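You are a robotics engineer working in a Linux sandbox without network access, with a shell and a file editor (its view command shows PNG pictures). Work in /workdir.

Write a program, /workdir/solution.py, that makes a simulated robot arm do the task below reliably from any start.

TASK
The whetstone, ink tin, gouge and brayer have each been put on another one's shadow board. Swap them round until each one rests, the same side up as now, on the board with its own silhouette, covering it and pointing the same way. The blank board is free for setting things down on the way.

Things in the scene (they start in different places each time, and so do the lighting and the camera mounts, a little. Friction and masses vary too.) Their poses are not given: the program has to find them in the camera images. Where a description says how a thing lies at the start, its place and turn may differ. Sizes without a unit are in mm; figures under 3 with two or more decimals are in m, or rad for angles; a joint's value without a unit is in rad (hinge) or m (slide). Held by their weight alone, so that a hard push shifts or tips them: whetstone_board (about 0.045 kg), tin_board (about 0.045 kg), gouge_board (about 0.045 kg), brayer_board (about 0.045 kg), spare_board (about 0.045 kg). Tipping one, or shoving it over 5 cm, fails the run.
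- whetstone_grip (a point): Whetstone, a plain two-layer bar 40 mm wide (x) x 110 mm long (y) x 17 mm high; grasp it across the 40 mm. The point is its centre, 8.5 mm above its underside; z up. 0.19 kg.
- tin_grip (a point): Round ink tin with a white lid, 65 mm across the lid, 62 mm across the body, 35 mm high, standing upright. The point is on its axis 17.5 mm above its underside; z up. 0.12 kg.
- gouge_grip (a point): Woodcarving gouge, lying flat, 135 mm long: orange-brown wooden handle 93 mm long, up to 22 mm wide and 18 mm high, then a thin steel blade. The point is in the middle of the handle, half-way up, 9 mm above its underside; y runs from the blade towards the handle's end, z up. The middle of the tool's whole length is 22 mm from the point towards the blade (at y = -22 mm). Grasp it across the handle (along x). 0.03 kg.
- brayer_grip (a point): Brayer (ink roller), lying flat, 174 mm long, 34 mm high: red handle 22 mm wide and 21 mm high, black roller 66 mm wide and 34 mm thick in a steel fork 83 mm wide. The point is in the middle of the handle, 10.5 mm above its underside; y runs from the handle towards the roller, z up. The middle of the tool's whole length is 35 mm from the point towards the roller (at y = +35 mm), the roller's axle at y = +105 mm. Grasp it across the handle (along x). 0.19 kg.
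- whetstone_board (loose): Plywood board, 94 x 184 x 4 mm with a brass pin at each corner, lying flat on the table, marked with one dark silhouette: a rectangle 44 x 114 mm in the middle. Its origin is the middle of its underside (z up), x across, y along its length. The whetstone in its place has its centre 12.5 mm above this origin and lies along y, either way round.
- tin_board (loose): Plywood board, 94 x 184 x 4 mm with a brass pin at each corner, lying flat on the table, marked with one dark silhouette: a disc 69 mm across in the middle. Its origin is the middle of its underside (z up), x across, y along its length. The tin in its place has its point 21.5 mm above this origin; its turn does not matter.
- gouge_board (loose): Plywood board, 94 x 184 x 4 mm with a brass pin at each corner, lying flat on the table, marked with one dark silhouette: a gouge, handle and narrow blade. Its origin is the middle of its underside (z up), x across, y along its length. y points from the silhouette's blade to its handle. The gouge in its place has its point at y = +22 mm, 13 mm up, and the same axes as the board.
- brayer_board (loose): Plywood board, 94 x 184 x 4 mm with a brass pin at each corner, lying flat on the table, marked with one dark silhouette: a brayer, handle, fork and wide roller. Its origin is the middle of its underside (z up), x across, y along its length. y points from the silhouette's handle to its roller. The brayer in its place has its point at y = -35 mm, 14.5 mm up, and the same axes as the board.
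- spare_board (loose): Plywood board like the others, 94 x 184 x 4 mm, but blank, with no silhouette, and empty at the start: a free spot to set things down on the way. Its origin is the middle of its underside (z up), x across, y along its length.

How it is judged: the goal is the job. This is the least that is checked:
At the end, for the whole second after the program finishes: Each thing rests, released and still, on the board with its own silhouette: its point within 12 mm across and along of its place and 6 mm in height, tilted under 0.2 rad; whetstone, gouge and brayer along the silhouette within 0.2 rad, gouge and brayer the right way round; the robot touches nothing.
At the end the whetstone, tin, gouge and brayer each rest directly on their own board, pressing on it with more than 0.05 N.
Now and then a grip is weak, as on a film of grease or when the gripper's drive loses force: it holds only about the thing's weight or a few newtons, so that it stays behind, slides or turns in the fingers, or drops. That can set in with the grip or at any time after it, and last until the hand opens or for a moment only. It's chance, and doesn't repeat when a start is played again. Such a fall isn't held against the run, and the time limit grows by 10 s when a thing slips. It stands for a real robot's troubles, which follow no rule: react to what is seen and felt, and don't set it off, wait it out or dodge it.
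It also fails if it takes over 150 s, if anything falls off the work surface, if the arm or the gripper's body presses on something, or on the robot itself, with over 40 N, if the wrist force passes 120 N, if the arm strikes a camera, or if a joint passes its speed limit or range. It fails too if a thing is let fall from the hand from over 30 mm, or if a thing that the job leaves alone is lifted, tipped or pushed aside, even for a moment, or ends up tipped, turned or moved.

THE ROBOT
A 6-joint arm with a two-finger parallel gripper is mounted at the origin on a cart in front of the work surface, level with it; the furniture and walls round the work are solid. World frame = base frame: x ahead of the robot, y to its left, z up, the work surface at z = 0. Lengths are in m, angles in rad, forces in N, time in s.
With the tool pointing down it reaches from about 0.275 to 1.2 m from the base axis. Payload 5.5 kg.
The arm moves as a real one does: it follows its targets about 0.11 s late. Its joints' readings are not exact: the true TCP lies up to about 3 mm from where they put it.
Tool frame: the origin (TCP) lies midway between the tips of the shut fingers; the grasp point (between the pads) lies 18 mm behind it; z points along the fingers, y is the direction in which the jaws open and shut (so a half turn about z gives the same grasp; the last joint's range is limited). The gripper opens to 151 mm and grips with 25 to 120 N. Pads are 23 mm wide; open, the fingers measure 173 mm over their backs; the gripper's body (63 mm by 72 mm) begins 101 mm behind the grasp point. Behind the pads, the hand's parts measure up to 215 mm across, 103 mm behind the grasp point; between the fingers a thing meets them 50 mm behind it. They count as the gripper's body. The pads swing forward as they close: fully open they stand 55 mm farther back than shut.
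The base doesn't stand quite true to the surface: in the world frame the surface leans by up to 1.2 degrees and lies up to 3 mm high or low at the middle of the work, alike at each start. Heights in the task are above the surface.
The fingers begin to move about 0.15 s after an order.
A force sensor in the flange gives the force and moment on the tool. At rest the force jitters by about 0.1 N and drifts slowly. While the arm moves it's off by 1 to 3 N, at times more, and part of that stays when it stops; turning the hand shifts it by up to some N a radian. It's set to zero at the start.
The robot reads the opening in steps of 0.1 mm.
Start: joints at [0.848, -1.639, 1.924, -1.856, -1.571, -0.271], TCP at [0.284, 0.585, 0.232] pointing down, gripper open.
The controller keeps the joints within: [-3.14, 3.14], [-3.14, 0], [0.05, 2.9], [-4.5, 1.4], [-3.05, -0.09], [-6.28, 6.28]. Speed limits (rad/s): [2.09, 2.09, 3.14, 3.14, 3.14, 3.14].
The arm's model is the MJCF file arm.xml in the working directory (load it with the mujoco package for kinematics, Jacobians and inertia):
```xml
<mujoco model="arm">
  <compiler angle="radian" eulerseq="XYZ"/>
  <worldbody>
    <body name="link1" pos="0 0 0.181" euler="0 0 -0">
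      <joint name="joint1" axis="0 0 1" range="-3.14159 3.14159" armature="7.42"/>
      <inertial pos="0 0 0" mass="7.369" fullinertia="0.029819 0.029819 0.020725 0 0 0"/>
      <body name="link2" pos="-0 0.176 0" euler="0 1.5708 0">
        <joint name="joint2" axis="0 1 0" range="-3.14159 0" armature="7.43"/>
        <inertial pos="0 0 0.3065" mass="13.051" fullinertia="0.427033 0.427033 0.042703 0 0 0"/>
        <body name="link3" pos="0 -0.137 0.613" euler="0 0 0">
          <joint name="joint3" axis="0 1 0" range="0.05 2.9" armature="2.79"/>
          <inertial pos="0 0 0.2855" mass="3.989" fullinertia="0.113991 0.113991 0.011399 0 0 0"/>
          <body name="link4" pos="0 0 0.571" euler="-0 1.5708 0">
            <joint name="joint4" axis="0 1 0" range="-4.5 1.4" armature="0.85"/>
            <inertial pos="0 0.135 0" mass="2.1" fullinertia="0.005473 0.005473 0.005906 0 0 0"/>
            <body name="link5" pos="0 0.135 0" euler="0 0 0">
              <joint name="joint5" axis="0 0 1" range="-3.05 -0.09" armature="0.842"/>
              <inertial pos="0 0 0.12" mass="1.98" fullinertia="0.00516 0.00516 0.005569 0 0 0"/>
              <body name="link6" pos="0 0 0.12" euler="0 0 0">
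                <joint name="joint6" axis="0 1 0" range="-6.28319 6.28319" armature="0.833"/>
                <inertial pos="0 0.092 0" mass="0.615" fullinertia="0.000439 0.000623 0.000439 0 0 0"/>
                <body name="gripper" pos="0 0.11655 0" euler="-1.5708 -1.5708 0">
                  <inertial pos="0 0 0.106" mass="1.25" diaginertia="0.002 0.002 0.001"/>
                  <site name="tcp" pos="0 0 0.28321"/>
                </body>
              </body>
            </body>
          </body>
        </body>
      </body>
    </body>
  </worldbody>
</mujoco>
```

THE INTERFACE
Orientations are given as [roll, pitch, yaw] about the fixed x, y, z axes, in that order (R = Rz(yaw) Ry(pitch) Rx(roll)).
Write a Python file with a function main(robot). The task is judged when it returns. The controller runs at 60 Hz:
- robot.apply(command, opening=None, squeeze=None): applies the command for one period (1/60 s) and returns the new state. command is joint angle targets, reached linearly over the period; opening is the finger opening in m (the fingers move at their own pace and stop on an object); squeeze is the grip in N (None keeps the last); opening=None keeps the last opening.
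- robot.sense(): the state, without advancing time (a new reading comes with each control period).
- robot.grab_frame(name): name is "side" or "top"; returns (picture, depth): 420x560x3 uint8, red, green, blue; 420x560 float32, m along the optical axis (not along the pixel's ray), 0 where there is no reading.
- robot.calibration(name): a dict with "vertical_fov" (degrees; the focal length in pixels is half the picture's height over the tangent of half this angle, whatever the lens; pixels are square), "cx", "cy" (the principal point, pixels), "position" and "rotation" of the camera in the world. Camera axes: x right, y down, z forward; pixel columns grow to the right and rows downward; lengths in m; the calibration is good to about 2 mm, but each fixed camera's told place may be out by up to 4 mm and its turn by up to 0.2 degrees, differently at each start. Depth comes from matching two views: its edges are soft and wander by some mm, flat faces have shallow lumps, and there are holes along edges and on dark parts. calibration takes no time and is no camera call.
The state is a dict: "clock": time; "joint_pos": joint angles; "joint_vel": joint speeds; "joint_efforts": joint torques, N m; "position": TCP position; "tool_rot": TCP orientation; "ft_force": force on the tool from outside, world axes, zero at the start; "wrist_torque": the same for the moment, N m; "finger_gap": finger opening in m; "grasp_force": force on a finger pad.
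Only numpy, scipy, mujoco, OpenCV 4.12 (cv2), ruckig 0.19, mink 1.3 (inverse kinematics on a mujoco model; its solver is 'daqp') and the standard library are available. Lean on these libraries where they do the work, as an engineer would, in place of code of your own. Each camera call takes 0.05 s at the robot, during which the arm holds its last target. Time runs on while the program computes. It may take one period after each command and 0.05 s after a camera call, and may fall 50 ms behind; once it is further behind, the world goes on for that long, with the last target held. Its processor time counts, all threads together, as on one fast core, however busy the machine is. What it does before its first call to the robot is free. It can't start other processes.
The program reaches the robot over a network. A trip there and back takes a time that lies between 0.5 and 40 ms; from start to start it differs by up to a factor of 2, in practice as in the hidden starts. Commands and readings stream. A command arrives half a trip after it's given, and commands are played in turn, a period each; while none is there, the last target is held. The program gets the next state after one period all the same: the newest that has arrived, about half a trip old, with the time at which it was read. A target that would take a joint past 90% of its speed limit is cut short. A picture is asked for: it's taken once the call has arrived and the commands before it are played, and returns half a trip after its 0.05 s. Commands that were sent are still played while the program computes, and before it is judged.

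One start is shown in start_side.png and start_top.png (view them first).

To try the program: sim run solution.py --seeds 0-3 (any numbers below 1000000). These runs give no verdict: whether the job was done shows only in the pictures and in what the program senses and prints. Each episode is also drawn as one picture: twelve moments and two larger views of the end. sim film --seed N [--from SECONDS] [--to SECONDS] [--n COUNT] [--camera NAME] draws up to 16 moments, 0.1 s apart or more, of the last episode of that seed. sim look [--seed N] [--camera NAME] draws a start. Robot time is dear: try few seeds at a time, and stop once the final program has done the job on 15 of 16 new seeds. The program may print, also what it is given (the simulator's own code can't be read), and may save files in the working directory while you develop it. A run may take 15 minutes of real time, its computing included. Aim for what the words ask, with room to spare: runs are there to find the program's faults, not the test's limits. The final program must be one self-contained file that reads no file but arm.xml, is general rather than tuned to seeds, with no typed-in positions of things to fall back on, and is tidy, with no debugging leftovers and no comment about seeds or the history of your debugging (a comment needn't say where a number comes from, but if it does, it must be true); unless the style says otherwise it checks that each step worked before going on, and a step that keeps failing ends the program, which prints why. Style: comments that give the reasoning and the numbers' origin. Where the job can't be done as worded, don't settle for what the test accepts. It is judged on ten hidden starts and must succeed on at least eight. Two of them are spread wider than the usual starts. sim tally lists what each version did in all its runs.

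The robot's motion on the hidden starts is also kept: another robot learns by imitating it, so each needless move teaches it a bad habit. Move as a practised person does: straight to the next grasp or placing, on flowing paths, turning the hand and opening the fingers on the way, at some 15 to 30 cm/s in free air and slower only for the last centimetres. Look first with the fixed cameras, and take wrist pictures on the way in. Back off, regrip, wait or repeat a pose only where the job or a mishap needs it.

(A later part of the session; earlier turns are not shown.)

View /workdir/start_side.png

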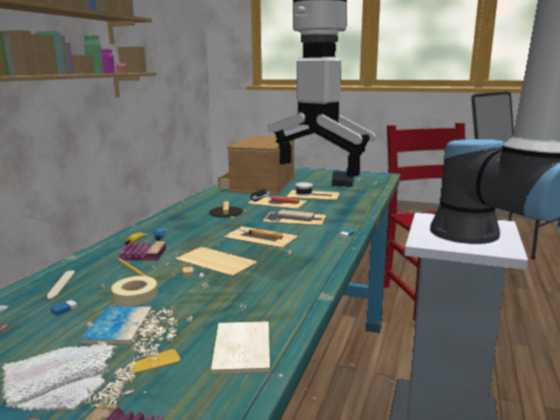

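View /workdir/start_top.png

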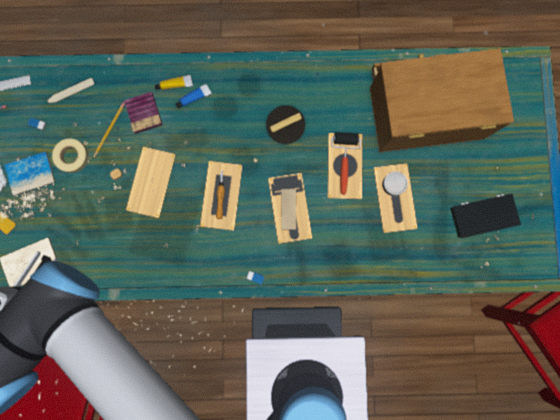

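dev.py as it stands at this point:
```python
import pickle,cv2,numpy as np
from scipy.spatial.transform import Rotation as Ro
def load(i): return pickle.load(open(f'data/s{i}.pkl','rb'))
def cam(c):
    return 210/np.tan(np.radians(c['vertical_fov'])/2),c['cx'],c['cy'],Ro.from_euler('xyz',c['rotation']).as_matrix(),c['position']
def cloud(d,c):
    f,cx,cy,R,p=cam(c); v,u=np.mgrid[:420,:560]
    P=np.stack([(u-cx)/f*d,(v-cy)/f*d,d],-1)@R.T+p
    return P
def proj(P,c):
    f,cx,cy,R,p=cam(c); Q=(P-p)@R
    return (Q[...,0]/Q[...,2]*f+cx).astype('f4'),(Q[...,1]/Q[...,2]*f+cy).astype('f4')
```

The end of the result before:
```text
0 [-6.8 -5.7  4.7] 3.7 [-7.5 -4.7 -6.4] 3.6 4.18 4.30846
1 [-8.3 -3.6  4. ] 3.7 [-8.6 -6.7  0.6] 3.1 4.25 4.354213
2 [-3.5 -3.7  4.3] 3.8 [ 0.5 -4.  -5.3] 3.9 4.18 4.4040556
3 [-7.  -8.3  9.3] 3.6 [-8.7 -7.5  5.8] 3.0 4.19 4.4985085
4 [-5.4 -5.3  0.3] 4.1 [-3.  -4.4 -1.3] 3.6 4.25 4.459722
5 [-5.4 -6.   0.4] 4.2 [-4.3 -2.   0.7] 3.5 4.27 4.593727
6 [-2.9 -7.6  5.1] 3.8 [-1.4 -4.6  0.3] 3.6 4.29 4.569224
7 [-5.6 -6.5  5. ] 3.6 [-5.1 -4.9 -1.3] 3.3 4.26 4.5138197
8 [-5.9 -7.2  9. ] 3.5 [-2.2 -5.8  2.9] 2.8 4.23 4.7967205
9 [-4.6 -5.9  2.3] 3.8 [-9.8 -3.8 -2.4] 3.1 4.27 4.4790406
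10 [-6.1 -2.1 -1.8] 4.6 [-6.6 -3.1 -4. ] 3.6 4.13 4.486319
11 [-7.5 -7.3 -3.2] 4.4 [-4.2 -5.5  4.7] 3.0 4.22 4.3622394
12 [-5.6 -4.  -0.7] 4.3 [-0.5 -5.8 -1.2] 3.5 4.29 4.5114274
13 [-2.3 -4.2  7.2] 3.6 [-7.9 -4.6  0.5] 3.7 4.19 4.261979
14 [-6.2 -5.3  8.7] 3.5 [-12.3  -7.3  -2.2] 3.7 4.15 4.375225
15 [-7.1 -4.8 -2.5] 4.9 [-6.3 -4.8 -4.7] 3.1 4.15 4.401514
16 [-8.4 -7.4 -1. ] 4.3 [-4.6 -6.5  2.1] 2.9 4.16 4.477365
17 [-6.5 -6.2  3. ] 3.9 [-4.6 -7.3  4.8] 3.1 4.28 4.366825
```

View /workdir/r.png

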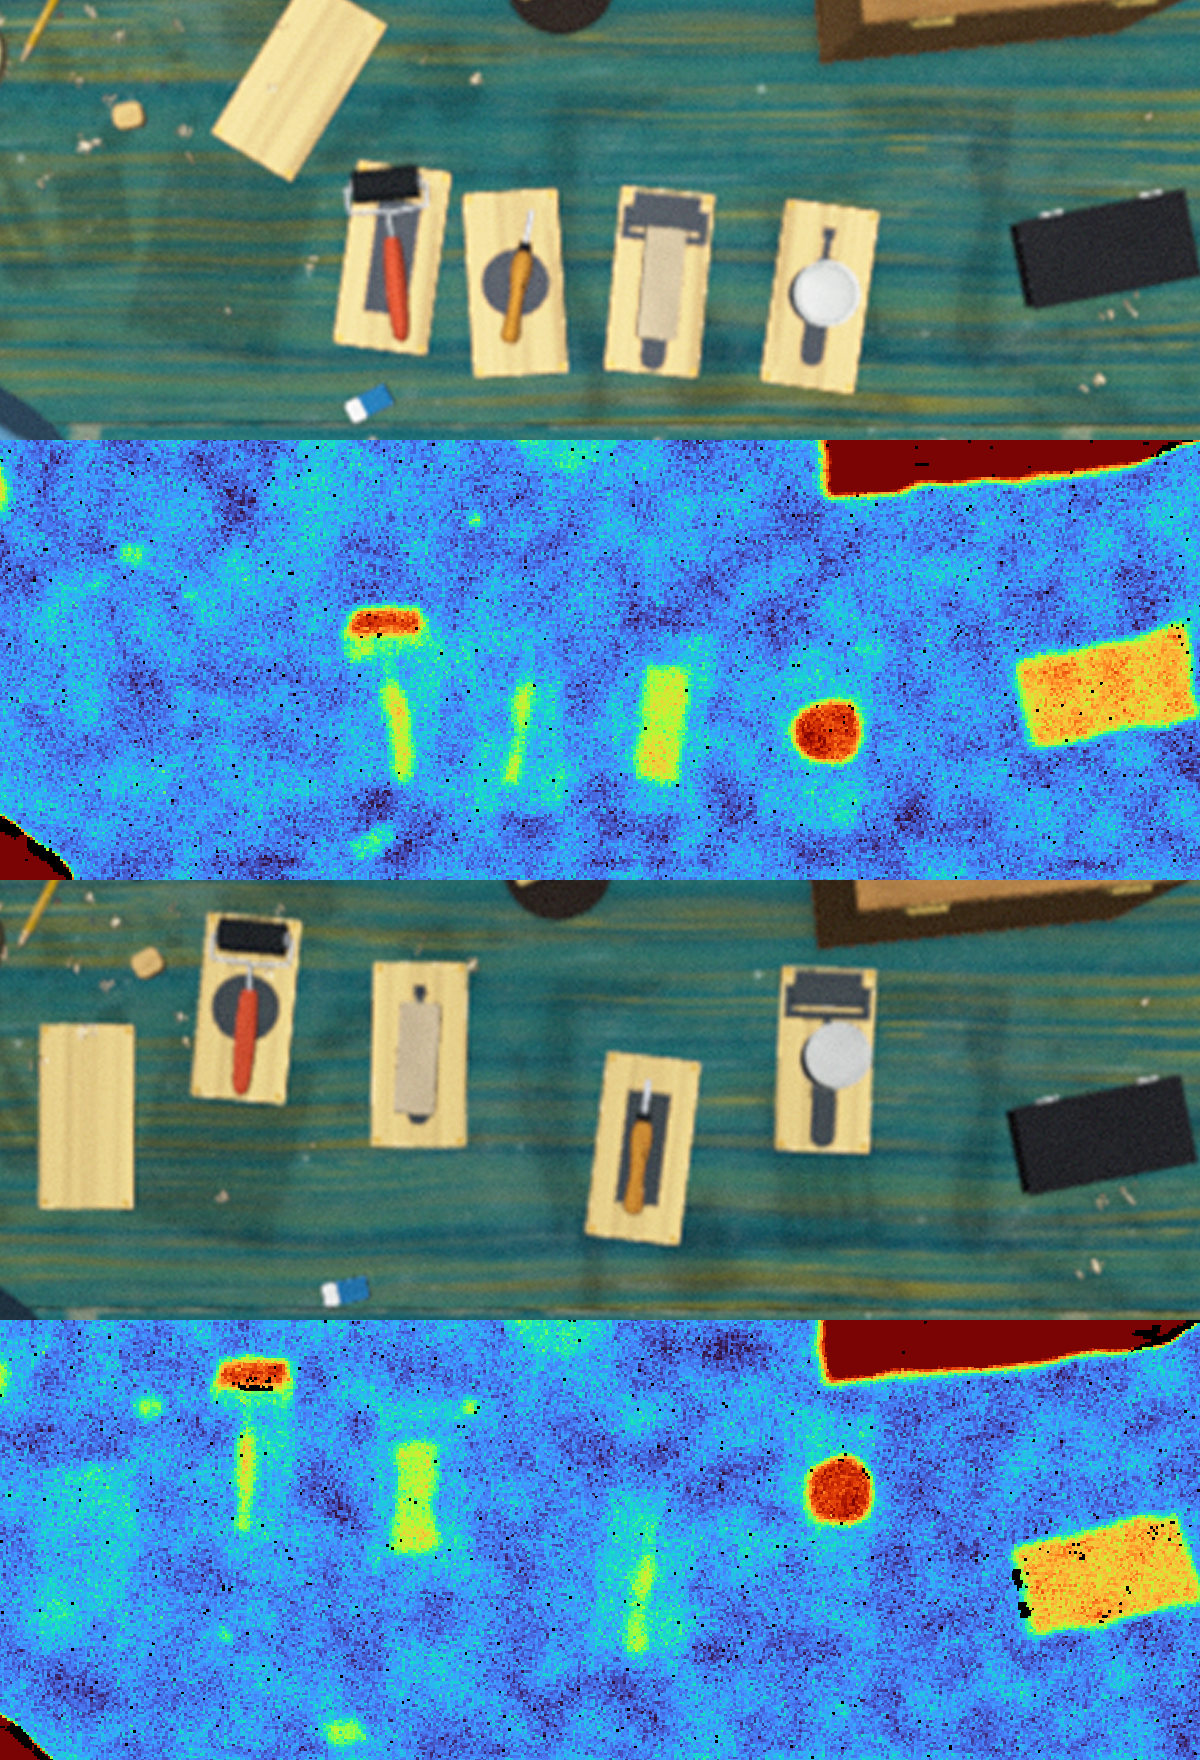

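```bash
cd /workdir; python - <<'E'
from dev import *
rows=[]
for i in (1,5,6,13,17):
    D=load(i);c=D['top_cal'];im,d=D['top'][0]
    X,Y=np.meshgrid(np.arange(.68,.32,-.001),np.arange(.48,-.42,-.001),indexing='ij')
    G=np.stack([X,Y,0*X+.008],-1);u,v=proj(G,c)
    r=cv2.remap(im,u,v,cv2.INTER_CUBIC)
    f=cv2.GaussianBlur(r.astype('f4'),(0,0),1.5)+5
    a=np.log(f[...,0]/f[...,1]);b=np.log(f[...,1]/f[...,2])
    vis=np.clip(np.stack([b*200+60,a*0+100,a*250+80],-1),0,255).astype('u1')
    rows.append(np.hstack([r[...,::-1],cv2.applyColorMap(np.clip(b*250+30,0,255).astype('u1'),cv2.COLORMAP_TURBO)]))
cv2.imwrite('r.png',np.vstack(rows))
E
```

View /workdir/r.png

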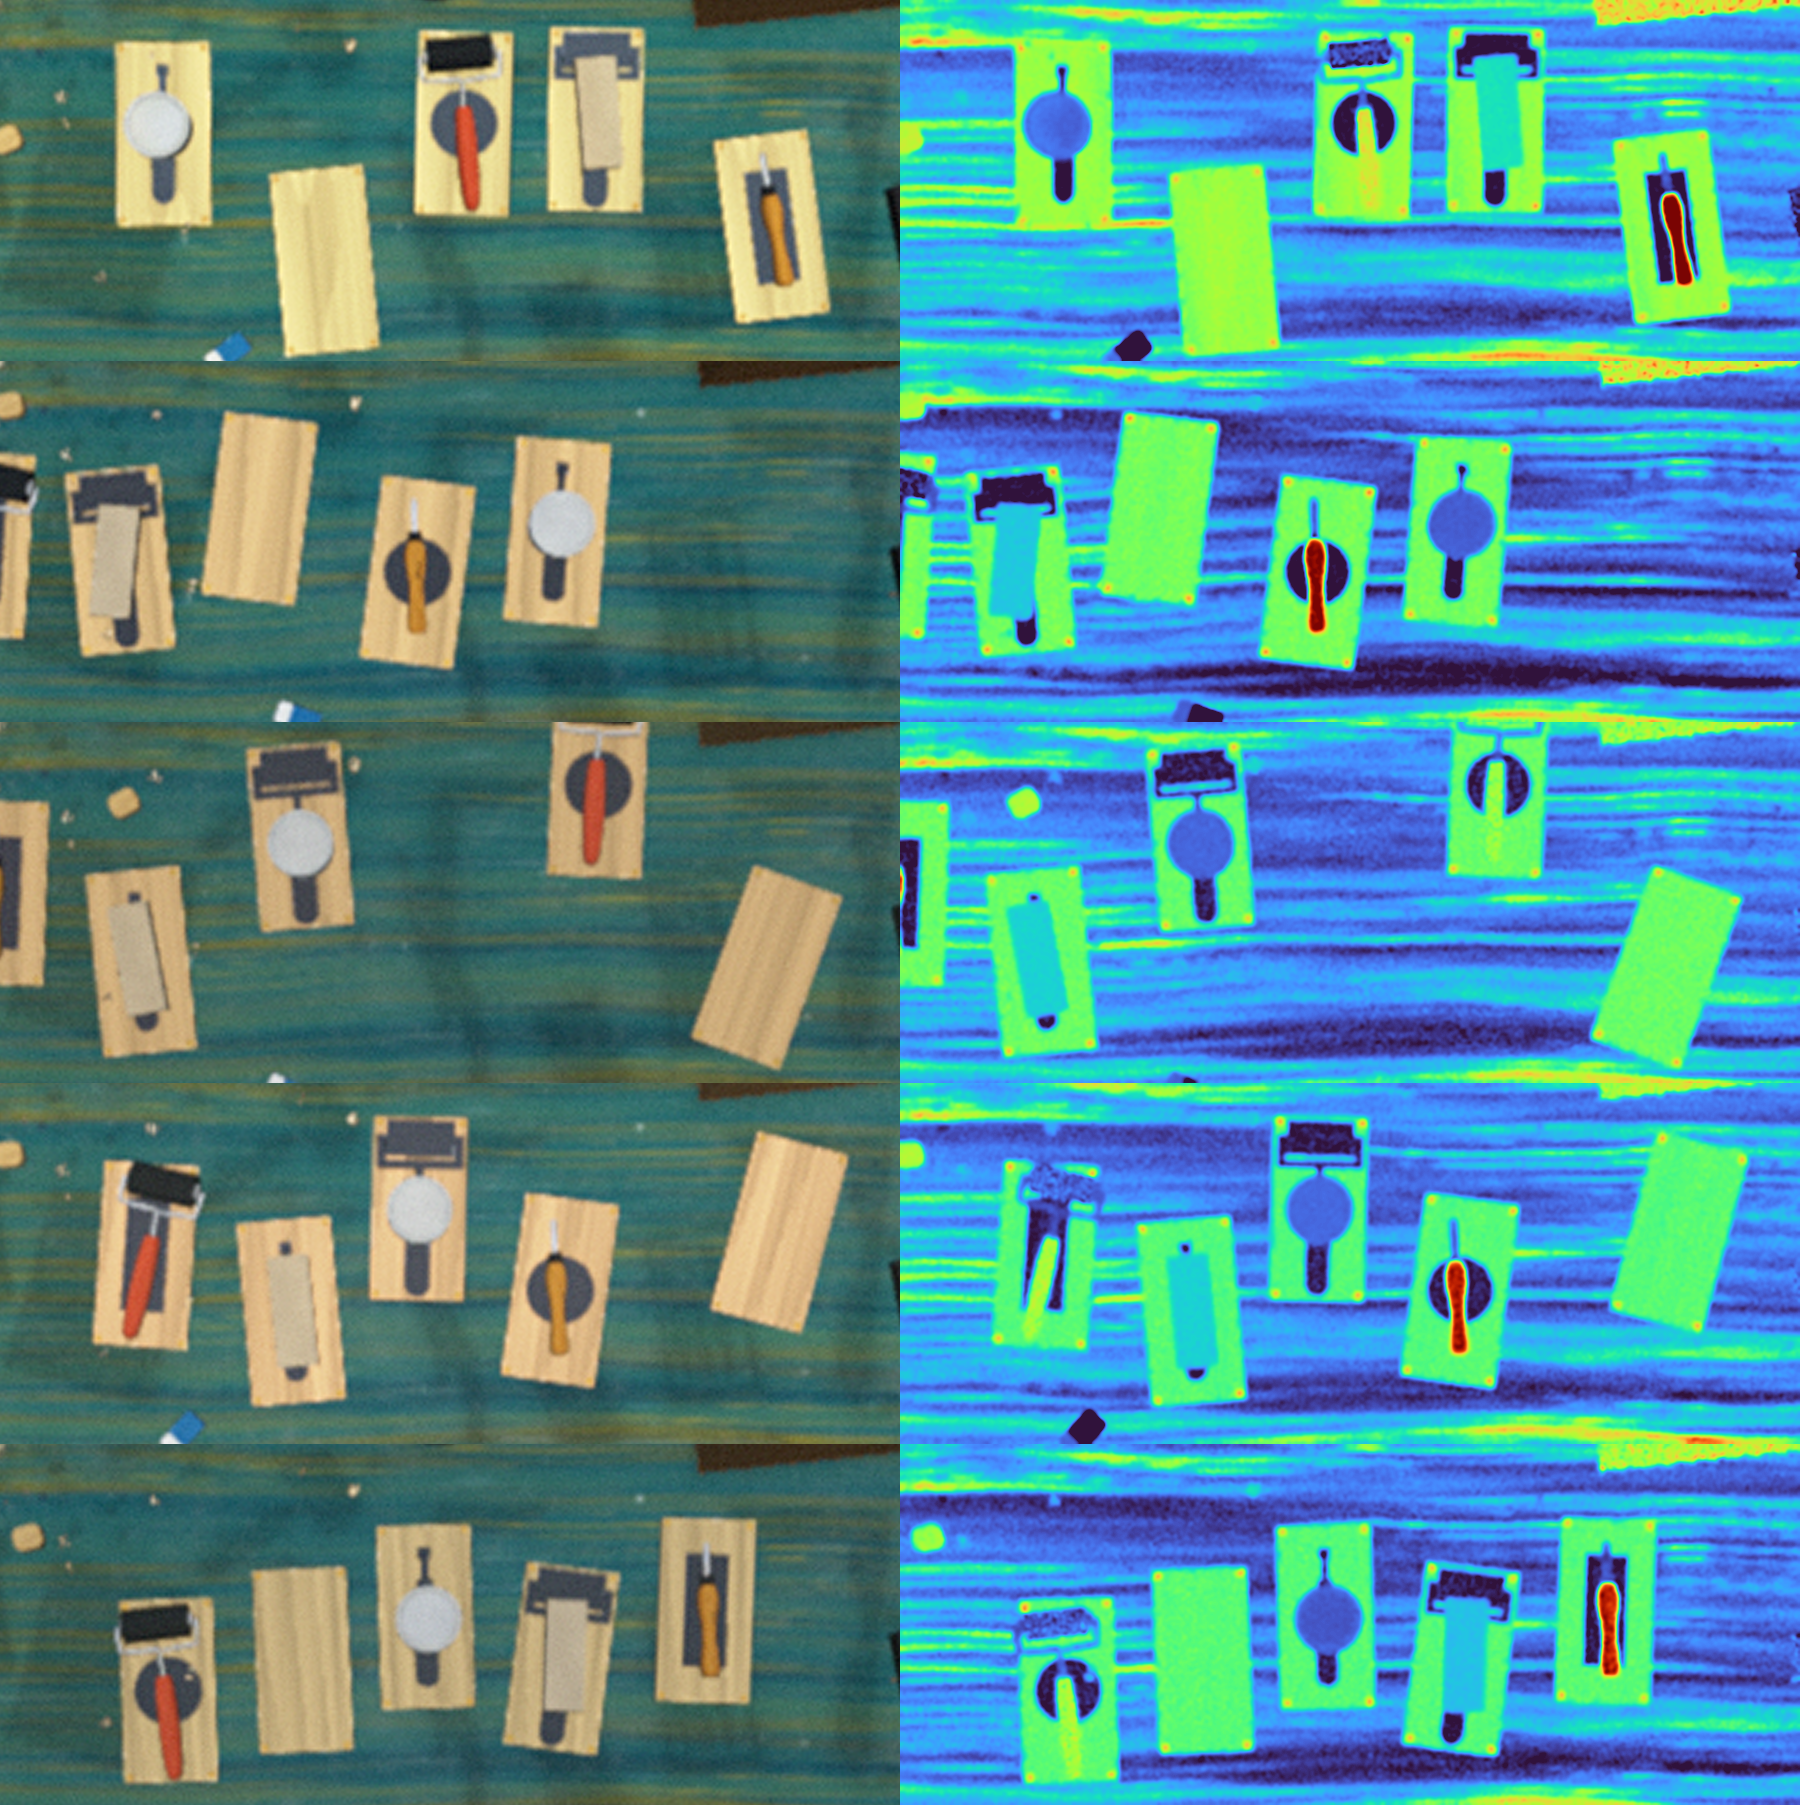

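```bash
cd /workdir; cat > touch.py <<'E'
import numpy as np, pickle, time, mujoco, mink
from scipy.spatial.transform import Rotation as Ro
model=mujoco.MjModel.from_xml_path('arm.xml')
cfg=mink.Configuration(model); task=mink.FrameTask('tcp','site',1.,1.)
def main(robot):
    s=robot.sense(); cfg.update(s['joint_pos']); log=[]
    cur=np.r_[s['position'],s['tool_rot'][2]]
    def send(p,op=None):
        nonlocal cur
        cur=np.array(p)
        task.set_target(mink.SE3.from_rotation_and_translation(mink.SO3.from_rpy_radians(np.pi,0,p[3]),p[:3]))
        cfg.integrate_inplace(mink.solve_ik(cfg,[task],1/60,'daqp',damping=1e-8),1/60)
        s=robot.apply(cfg.q.copy(),op)
        log.append(np.r_[s['clock'],p,s['position'],s['ft_force'],s['finger_gap'],s['grasp_force'],s['wrist_torque']]);return s
    def go(p,T,op=None):
        a=cur.copy();n=int(T*60)
        for i in range(1,n+1):
            t=i/n;s=send(a+(np.array(p)-a)*(10*t**3-15*t**4+6*t**5),op)
        return s
    first=True
    for x,y,op,z0 in [(.45,.40,0.,.012),(.45,.40,.065,.004),(.45,.40,.1,-.008),(.36,-.36,0.,.014),(.68,0.,0,.012)]:
        p=np.array([x,y,.09,0]); d=np.linalg.norm(p[:3]-cur[:3])
        if d>.15: go(p,d/.17+.3,op)
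        else: go(cur,.7,op)
        go([x,y,z0,0],.8); s=go(cur,.2); f0=s['ft_force'][2]
        while s['ft_force'][2]-f0<3 and cur[2]>z0-.025: s=send(cur-[0,0,.012/60,0])
        print(x,y,op,s['finger_gap'],'contact z',s['position'][2].round(4),'cmd',cur[2].round(4),end=' ')
        fs=[];p=cur.copy();p[2]=s['position'][2]
        for i in range(20): fs.append(send(p)['ft_force'][2]-f0)
        print(np.round(fs,1)[::2])
        go([x,y,.06 if x==.45 and op<.1 else .1,0],.6)
    np.save('/workdir/touch_%d.npy'%(time.time()*1000%1e6),np.array(log))
E
sim run touch.py --seeds 8-9; sim run touch.py --seeds 16
```

```text
seed 8: ran (26.94 s)
  peaks (forces smoothed over 0.04 s; joint_speed as a share of its limit): {'wrist_N': 31.7, 'joint_speed': 0.37}
  printed:
    0.45 0.4 0.0 0.0 contact z 0.0008 cmd -0.0006 [26.4 39.1 19.4  8.   4.6  3.7  3.8  3.8  4.   4.1]
    0.45 0.4 0.065 0.065026 contact z -0.006 cmd -0.0074 [20.2 33.8 18.8  7.3  3.8  3.1  2.8  2.8  2.6  3. ]
    0.45 0.4 0.1 0.10004 contact z -0.0168 cmd -0.0182 [22.7 35.2 20.1  8.   4.4  3.3  3.   2.9  3.4  3.2]
    0.36 -0.36 0.0 0.0 contact z 0.0054 cmd 0.004 [14.8 35.7 18.4  5.8  3.2  2.2  1.7  1.9  1.8  1.9]
    0.68 0.0 0 0.0 contact z 0.0018 cmd 0.0004 [20.9 31.8 14.8  6.4  3.9  3.3  3.1  3.4  3.3  3.4]
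seed 9: ran (26.94 s)
  peaks (forces smoothed over 0.04 s; joint_speed as a share of its limit): {'wrist_N': 31.65, 'joint_speed': 0.37}
  printed:
    0.45 0.4 0.0 0.0 contact z 0.0008 cmd -0.0006 [25.4 38.5 18.6  7.3  3.7  3.2  2.9  3.   3.1  3.3]
    0.45 0.4 0.065 0.065026 contact z -0.006 cmd -0.0074 [19.2 32.9 17.9  6.7  2.8  2.   1.7  2.   1.9  2. ]
    0.45 0.4 0.1 0.10004 contact z -0.0168 cmd -0.0182 [23.4 35.8 20.7  8.9  4.8  4.   3.8  3.8  3.9  4.1]
    0.36 -0.36 0.0 0.0 contact z 0.0054 cmd 0.004 [13.  34.  16.3  4.6  1.8  0.8  0.6  0.2  0.6  0.4]
    0.68 0.0 0 0.0 contact z 0.0018 cmd 0.0004 [21.2 32.3 14.8  6.1  4.   3.3  3.3  3.3  3.3  3.7]
seed 8 drawn, picture: /workdir/pics/film_20_8.png
seed 9 drawn, picture: /workdir/pics/film_20_9.png
2 run
seed 16: ran (25.94 s)
  peaks (forces smoothed over 0.04 s; joint_speed as a share of its limit): {'wrist_N': 26.31, 'joint_speed': 0.37}
  printed:
    0.45 0.4 0.0 0.0 contact z 0.0048 cmd 0.0034 [14.6 19.4  6.5  2.7  2.1  1.9  1.5  1.6  1.7  1.6]
    0.45 0.4 0.065 0.065026 contact z -0.002 cmd -0.0034 [16.5 19.5  7.2  1.1  0.6  0.5  0.5  0.4  0.5  0.5]
    0.45 0.4 0.1 0.10004 contact z -0.0128 cmd -0.0142 [17.  21.3  8.5  1.2  0.9  0.9  0.7  0.9  0.9  0.9]
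    0.36 -0.36 0.0 0.0 contact z 0.0054 cmd 0.004 [14.1 34.9 16.2  5.5  2.2  1.2  1.1  0.9  0.9  0.8]
    0.68 0.0 0 0.0 contact z 0.0018 cmd 0.0004 [20.9 32.  15.3  6.4  4.   3.6  3.2  3.4  3.5  3.6]
seed 16 drawn, picture: /workdir/pics/film_21_16.png
1 run
```

```bash
cd /workdir; python -c "import matplotlib; print(matplotlib.__version__)"; cat >> dev.py <<'E'
def plot(t,series,name,W=1700,H=150):
    rows=[]
    for lab,ys in series:
        ys=np.atleast_2d(ys); im=np.full((H,W,3),255,'u1'); lo,hi=np.nanmin(ys),np.nanmax(ys)+1e-9
        for s in range(int(t[0])+1,int(t[-1])+1):
            x=int((s-t[0])/(t[-1]-t[0])*W); cv2.line(im,(x,0),(x,H),(225,225,225)); cv2.putText(im,str(s),(x,H-3),0,.35,(120,120,120))
        for y,c in zip(ys,[(0,0,220),(0,150,0),(220,0,0),(0,0,0)]):
            cv2.polylines(im,[np.c_[(t-t[0])/(t[-1]-t[0])*W,H-4-(y-lo)/(hi-lo)*(H-8)].astype('i4')],False,c)
        cv2.putText(im,f'{lab} [{lo:.3f},{hi:.3f}]',(5,14),0,.5,(0,0,0)); im[-1]=0; rows.append(im)
    cv2.imwrite(name,np.vstack(rows))
E
python - <<'E'
from dev import *
import glob
L=np.load(sorted(glob.glob('touch_*.npy'))[0])
plot(L[:,0],[('pos',L[:,5:8].T),('fxy',L[:,8:10].T),('fz',np.clip(L[:,10],-5,5)),('gap',L[:,11]),('tq',np.clip(L[:,13:16].T,-.5,.5))],'p.png',H=200)
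i=np.argmax(L[:,10]>10)
print(np.c_[L[:,0],L[:,3]*1e3,L[:,7]*1e3,L[:,10]][i-6:i+12].round(3))
print(np.unique(np.diff(L[:,0]).round(3),return_counts=True))
print(L[:100:4,[0,11]])
E
```

View /workdir/p.png

View /workdir/pics/film_21_16.png

```text
[[ 3.933  0.6    1.956 -0.669]
 [ 3.95   0.4    1.755 -0.454]
 [ 3.967  0.2    1.556 -0.596]
 [ 3.983 -0.     1.357 -0.708]
 [ 4.    -0.2    1.157 -0.526]
 [ 4.017 -0.4    0.956 -0.441]
 [ 4.033 -0.6    0.77  17.125]
 [ 4.05   0.77   0.705 25.359]
 [ 4.067  0.77   0.656 33.017]
 [ 4.083  0.77   0.639 38.433]
 [ 4.1    0.77   0.703 30.017]
 [ 4.117  0.77   0.776 18.53 ]
 [ 4.133  0.77   0.831 11.113]
 [ 4.15   0.77   0.862  7.25 ]
 [ 4.167  0.77   0.88   4.945]
 [ 4.183  0.77   0.886  3.647]
 [ 4.2    0.77   0.895  2.947]
 [ 4.217  0.77   0.893  3.193]]
(array([0.017]), array([1537]))
[[0.0167   0.150792]
 [0.0833   0.150792]
 [0.15     0.150792]
 [0.2167   0.145546]
 [0.2833   0.137616]
 [0.35     0.128222]
 [0.4167   0.117242]
 [0.4833   0.10492 ]
 [0.55     0.091378]
 [0.6167   0.079178]
 [0.6833   0.068564]
 [0.75     0.057828]
 [0.8167   0.047214]
 [0.8833   0.036478]
 [0.95     0.025864]
 [1.0167   0.015128]
 [1.0833   0.004514]
 [1.15     0.      ]
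 [1.2167   0.      ]
 [1.2833   0.      ]
 [1.35     0.      ]
 [1.4167   0.      ]
 [1.4833   0.      ]
 [1.55     0.      ]
 [1.6167   0.      ]]
Traceback (most recent call last):
  File "<string>", line 1, in <module>
    import matplotlib; print(matplotlib.__version__)
    ^^^^^^^^^^^^^^^^^
ModuleNotFoundError: No module named 'matplotlib'
```

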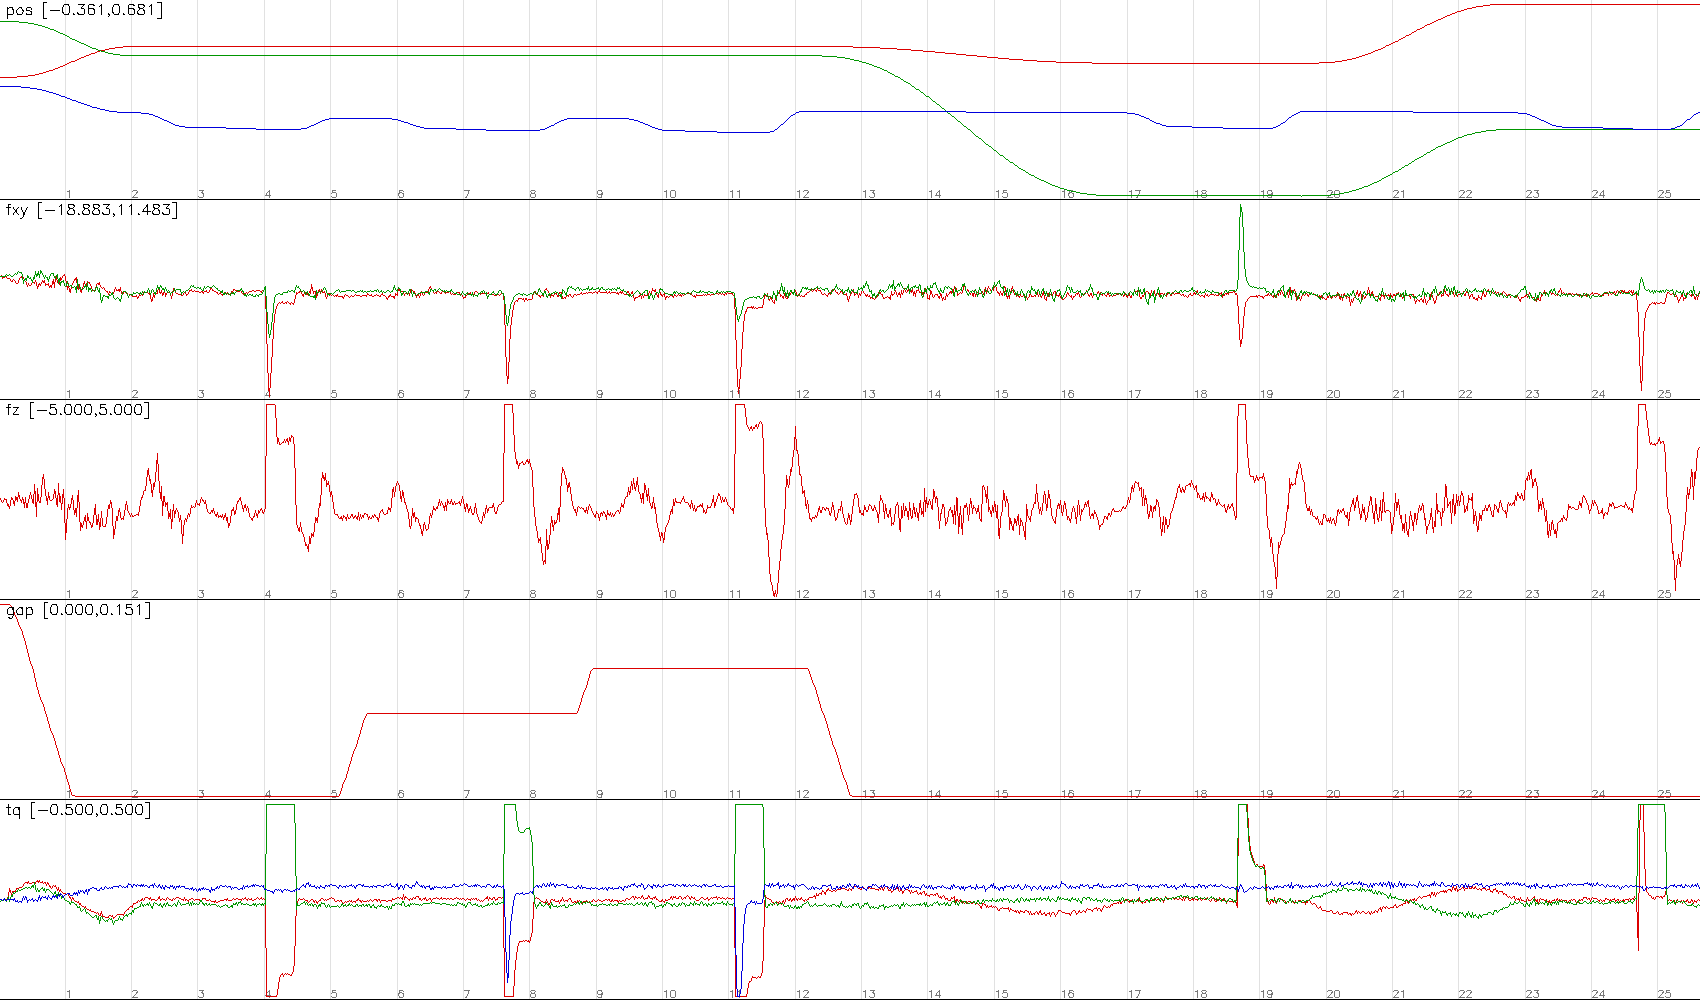

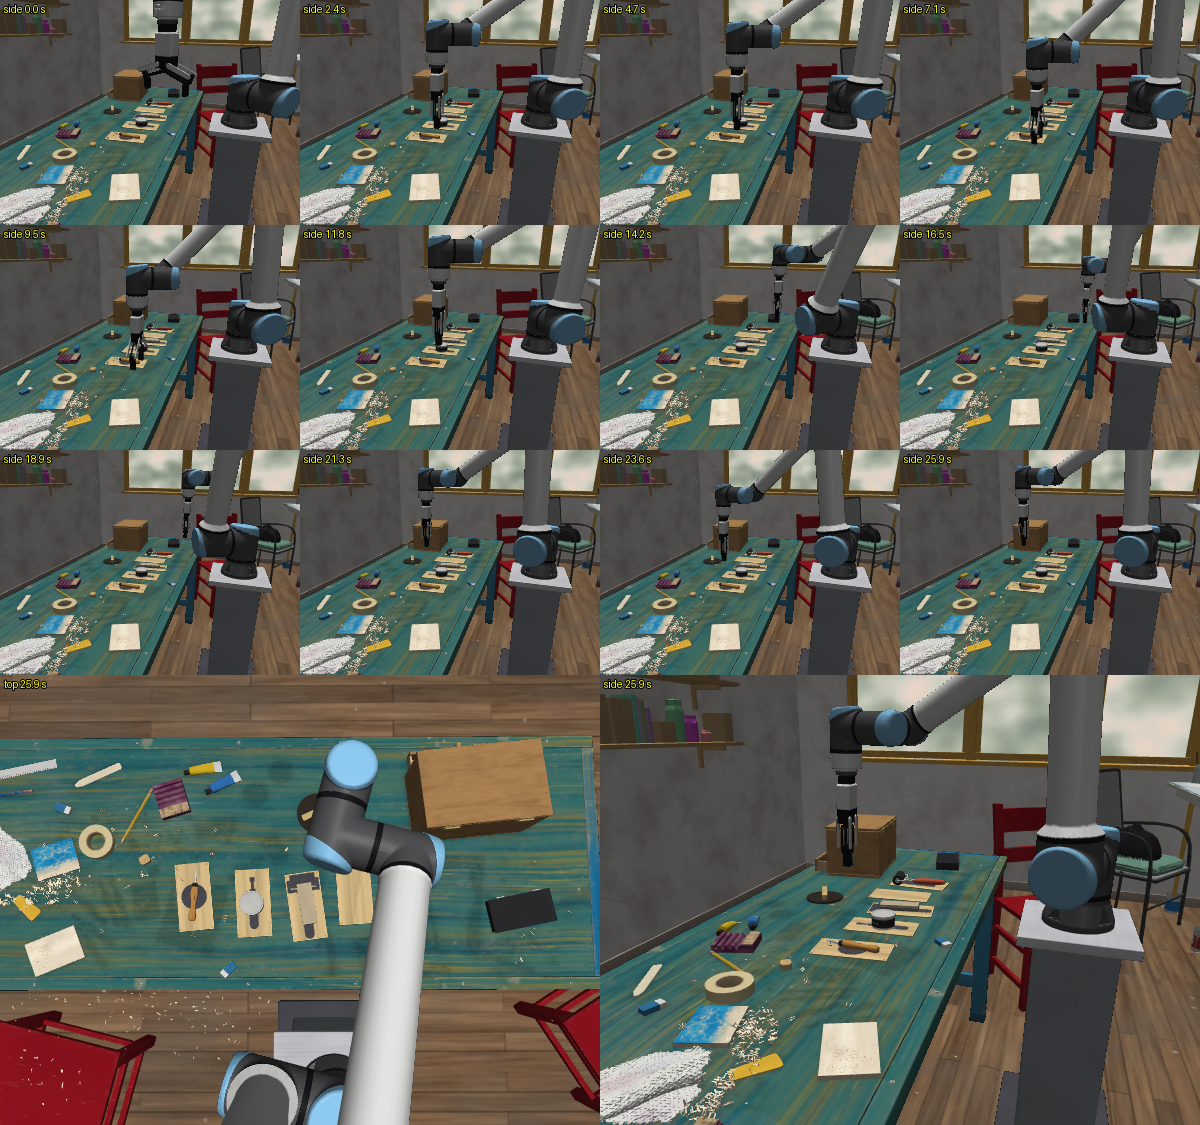

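```bash
cd /workdir; python - <<'E'
from dev import *
np.set_printoptions(precision=2,suppress=True,linewidth=200)
crops={k:[] for k in ('tin','brayer','gouge','stone')}
for i in range(18):
    D=load(i);c=D['top_cal'];im,d=D['top'][0]
    P=cloud(d,c);m=(d>0)&(abs(P[...,2])<.014)&(P[...,0]>.3)&(P[...,0]<.75)&(abs(P[...,1])<.55)
    Q=P[m];co=np.linalg.lstsq(np.c_[Q[:,:2],np.ones(len(Q))],Q[:,2],rcond=None)[0]
    H=cv2.medianBlur((P[...,2]-P[...,:2]@co[:2]-co[2]).astype('f4'),3)
    f=cv2.GaussianBlur(im.astype('f4'),(0,0),.6)+5
    a=np.log(f[...,0]/f[...,1]);b=np.log(f[...,1]/f[...,2]);V=f[...,0]
    roi=(P[...,0]>.3)&(P[...,0]<.8)&(abs(P[...,1])<.55)&(H<.06)
    out=[]
    for k,mk,h in [('tin',(H>.027)&(V>120)&(abs(b)<.15),.039),('brayer',(a>.7),.018),('gouge',(b>.8)&(a>.2)&(a<.7)&(V>110),.016),('stone',(H>.013)&(V>130)&(b>.1)&(b<.33)&(a>0),.021),('wood',(H<.012)&(V>140)&(b>.25),.004)]:
        n,l,st,ce=cv2.connectedComponentsWithStats((mk&roi).astype('u1'));j=1+np.argmax(st[1:,4]);s=l==j
        out.append(f'{k} n{st[j,4]} V{np.median(V[s]):.0f} a{np.median(a[s]):.2f} b{np.median(b[s]):.2f} h{np.median(H[s])*1e3:.0f}')
        if k=='wood':continue
        v,u=np.nonzero(s);fo,cx,cy,R,p=cam(c);r=np.c_[(u-cx)/fo,(v-cy)/fo,np.ones(len(u))]@R.T
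        W=(p+r*((h+.003-p[2])/r[:,2:]))[:,:2];mu=W.mean(0);e=np.linalg.eigh(np.cov(W.T))[1][:,1];e*=np.sign(e[0])
        if k=='tin':e=np.array([1.,0])
        L,A=np.meshgrid(np.arange(.14,-.1,-.00025),np.arange(.06,-.06,-.00025),indexing='ij')
        G=np.dstack([mu+L[...,None]*e+A[...,None]*np.array([-e[1],e[0]]),L*0+h+.003]);crops[k].append(cv2.remap(im,*proj(G,c),cv2.INTER_CUBIC))
    print(i,' | '.join(out))
o=np.hstack([np.median(v,0).astype('u1') for v in crops.values()])[...,::-1].copy()
for y in range(0,960,40): cv2.line(o,(0,y),(1920,y),(255,0,255),1) if y==560 else [cv2.line(o,(x,y),(x+30,y),(255,255,255)) for x in range(0,1920,480)];cv2.putText(o,str(140-y//4),(32,y+4),0,.4,(255,255,255))
cv2.imwrite('r.png',o)
E
```

View /workdir/r.png

```text
0 tin n409 V234 a-0.01 b0.01 h37 | brayer n206 V219 a0.87 b0.42 h19 | gouge n123 V218 a0.34 b0.90 h15 | stone n622 V222 a0.08 b0.18 h19 | wood n2288 V245 a0.08 b0.33 h2
1 tin n394 V221 a-0.02 b0.02 h36 | brayer n206 V211 a0.90 b0.45 h20 | gouge n139 V203 a0.36 b0.95 h15 | stone n562 V217 a0.08 b0.22 h19 | wood n2413 V237 a0.06 b0.38 h3
2 tin n407 V230 a-0.00 b0.01 h39 | brayer n190 V219 a0.90 b0.45 h22 | gouge n139 V220 a0.36 b0.92 h15 | stone n492 V225 a0.09 b0.19 h18 | wood n2298 V243 a0.09 b0.35 h3
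3 tin n402 V235 a-0.00 b-0.00 h38 | brayer n218 V215 a0.87 b0.40 h20 | gouge n119 V214 a0.36 b0.88 h15 | stone n568 V224 a0.08 b0.16 h19 | wood n2232 V240 a0.11 b0.33 h5
4 tin n406 V211 a-0.01 b0.01 h37 | brayer n211 V207 a0.91 b0.44 h15 | gouge n152 V202 a0.37 b0.91 h15 | stone n506 V206 a0.09 b0.18 h17 | wood n2087 V233 a0.10 b0.38 h3
5 tin n374 V206 a-0.02 b-0.01 h37 | brayer n236 V203 a0.91 b0.41 h14 | gouge n131 V197 a0.36 b0.88 h17 | stone n501 V201 a0.08 b0.16 h20 | wood n2177 V226 a0.15 b0.33 h3
6 tin n360 V197 a-0.01 b0.00 h37 | brayer n200 V192 a0.84 b0.36 h19 | gouge n115 V189 a0.36 b0.86 h13 | stone n563 V194 a0.09 b0.18 h19 | wood n2253 V206 a0.17 b0.33 h3
7 tin n404 V213 a-0.00 b0.01 h38 | brayer n229 V211 a0.92 b0.44 h18 | gouge n143 V204 a0.38 b0.91 h16 | stone n577 V209 a0.10 b0.19 h17 | wood n2276 V242 a0.15 b0.34 h4
8 tin n449 V214 a-0.02 b-0.02 h38 | brayer n225 V211 a0.90 b0.41 h19 | gouge n136 V207 a0.36 b0.89 h20 | stone n509 V210 a0.07 b0.14 h21 | wood n2146 V227 a0.12 b0.29 h3
9 tin n363 V205 a-0.01 b-0.01 h37 | brayer n241 V201 a0.92 b0.41 h18 | gouge n131 V196 a0.37 b0.90 h17 | stone n497 V200 a0.09 b0.17 h19 | wood n2219 V236 a0.09 b0.35 h2
10 tin n388 V233 a-0.01 b-0.00 h37 | brayer n178 V223 a0.82 b0.37 h19 | gouge n35 V223 a0.34 b0.82 h13 | stone n560 V232 a0.08 b0.17 h19 | wood n2216 V248 a0.07 b0.30 h2
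11 tin n390 V222 a-0.00 b0.00 h35 | brayer n218 V212 a0.91 b0.42 h20 | gouge n132 V214 a0.36 b0.90 h15 | stone n574 V212 a0.09 b0.17 h19 | wood n2415 V232 a0.13 b0.36 h4
12 tin n379 V207 a0.00 b0.01 h38 | brayer n207 V203 a0.94 b0.44 h18 | gouge n138 V199 a0.38 b0.93 h15 | stone n524 V203 a0.10 b0.19 h19 | wood n2294 V232 a0.12 b0.40 h2
13 tin n362 V212 a-0.01 b0.00 h36 | brayer n212 V207 a0.84 b0.39 h18 | gouge n95 V205 a0.35 b0.83 h15 | stone n531 V208 a0.09 b0.18 h17 | wood n2306 V231 a0.17 b0.31 h3
14 tin n426 V236 a0.00 b0.00 h38 | brayer n239 V226 a0.89 b0.42 h18 | gouge n140 V223 a0.37 b0.91 h14 | stone n606 V233 a0.09 b0.17 h21 | wood n2367 V244 a0.09 b0.30 h4
15 tin n386 V212 a-0.01 b0.00 h36 | brayer n238 V209 a0.83 b0.38 h19 | gouge n49 V203 a0.35 b0.82 h14 | stone n569 V207 a0.08 b0.17 h19 | wood n2350 V225 a0.16 b0.34 h3
16 tin n380 V225 a-0.01 b0.00 h37 | brayer n226 V221 a0.88 b0.42 h19 | gouge n130 V215 a0.35 b0.91 h14 | stone n498 V221 a0.08 b0.17 h18 | wood n2201 V237 a0.09 b0.33 h2
17 tin n416 V194 a-0.02 b-0.02 h39 | brayer n218 V189 a0.85 b0.38 h18 | gouge n44 V187 a0.35 b0.83 h11 | stone n542 V189 a0.07 b0.15 h18 | wood n2290 V201 a0.12 b0.31 h3
```

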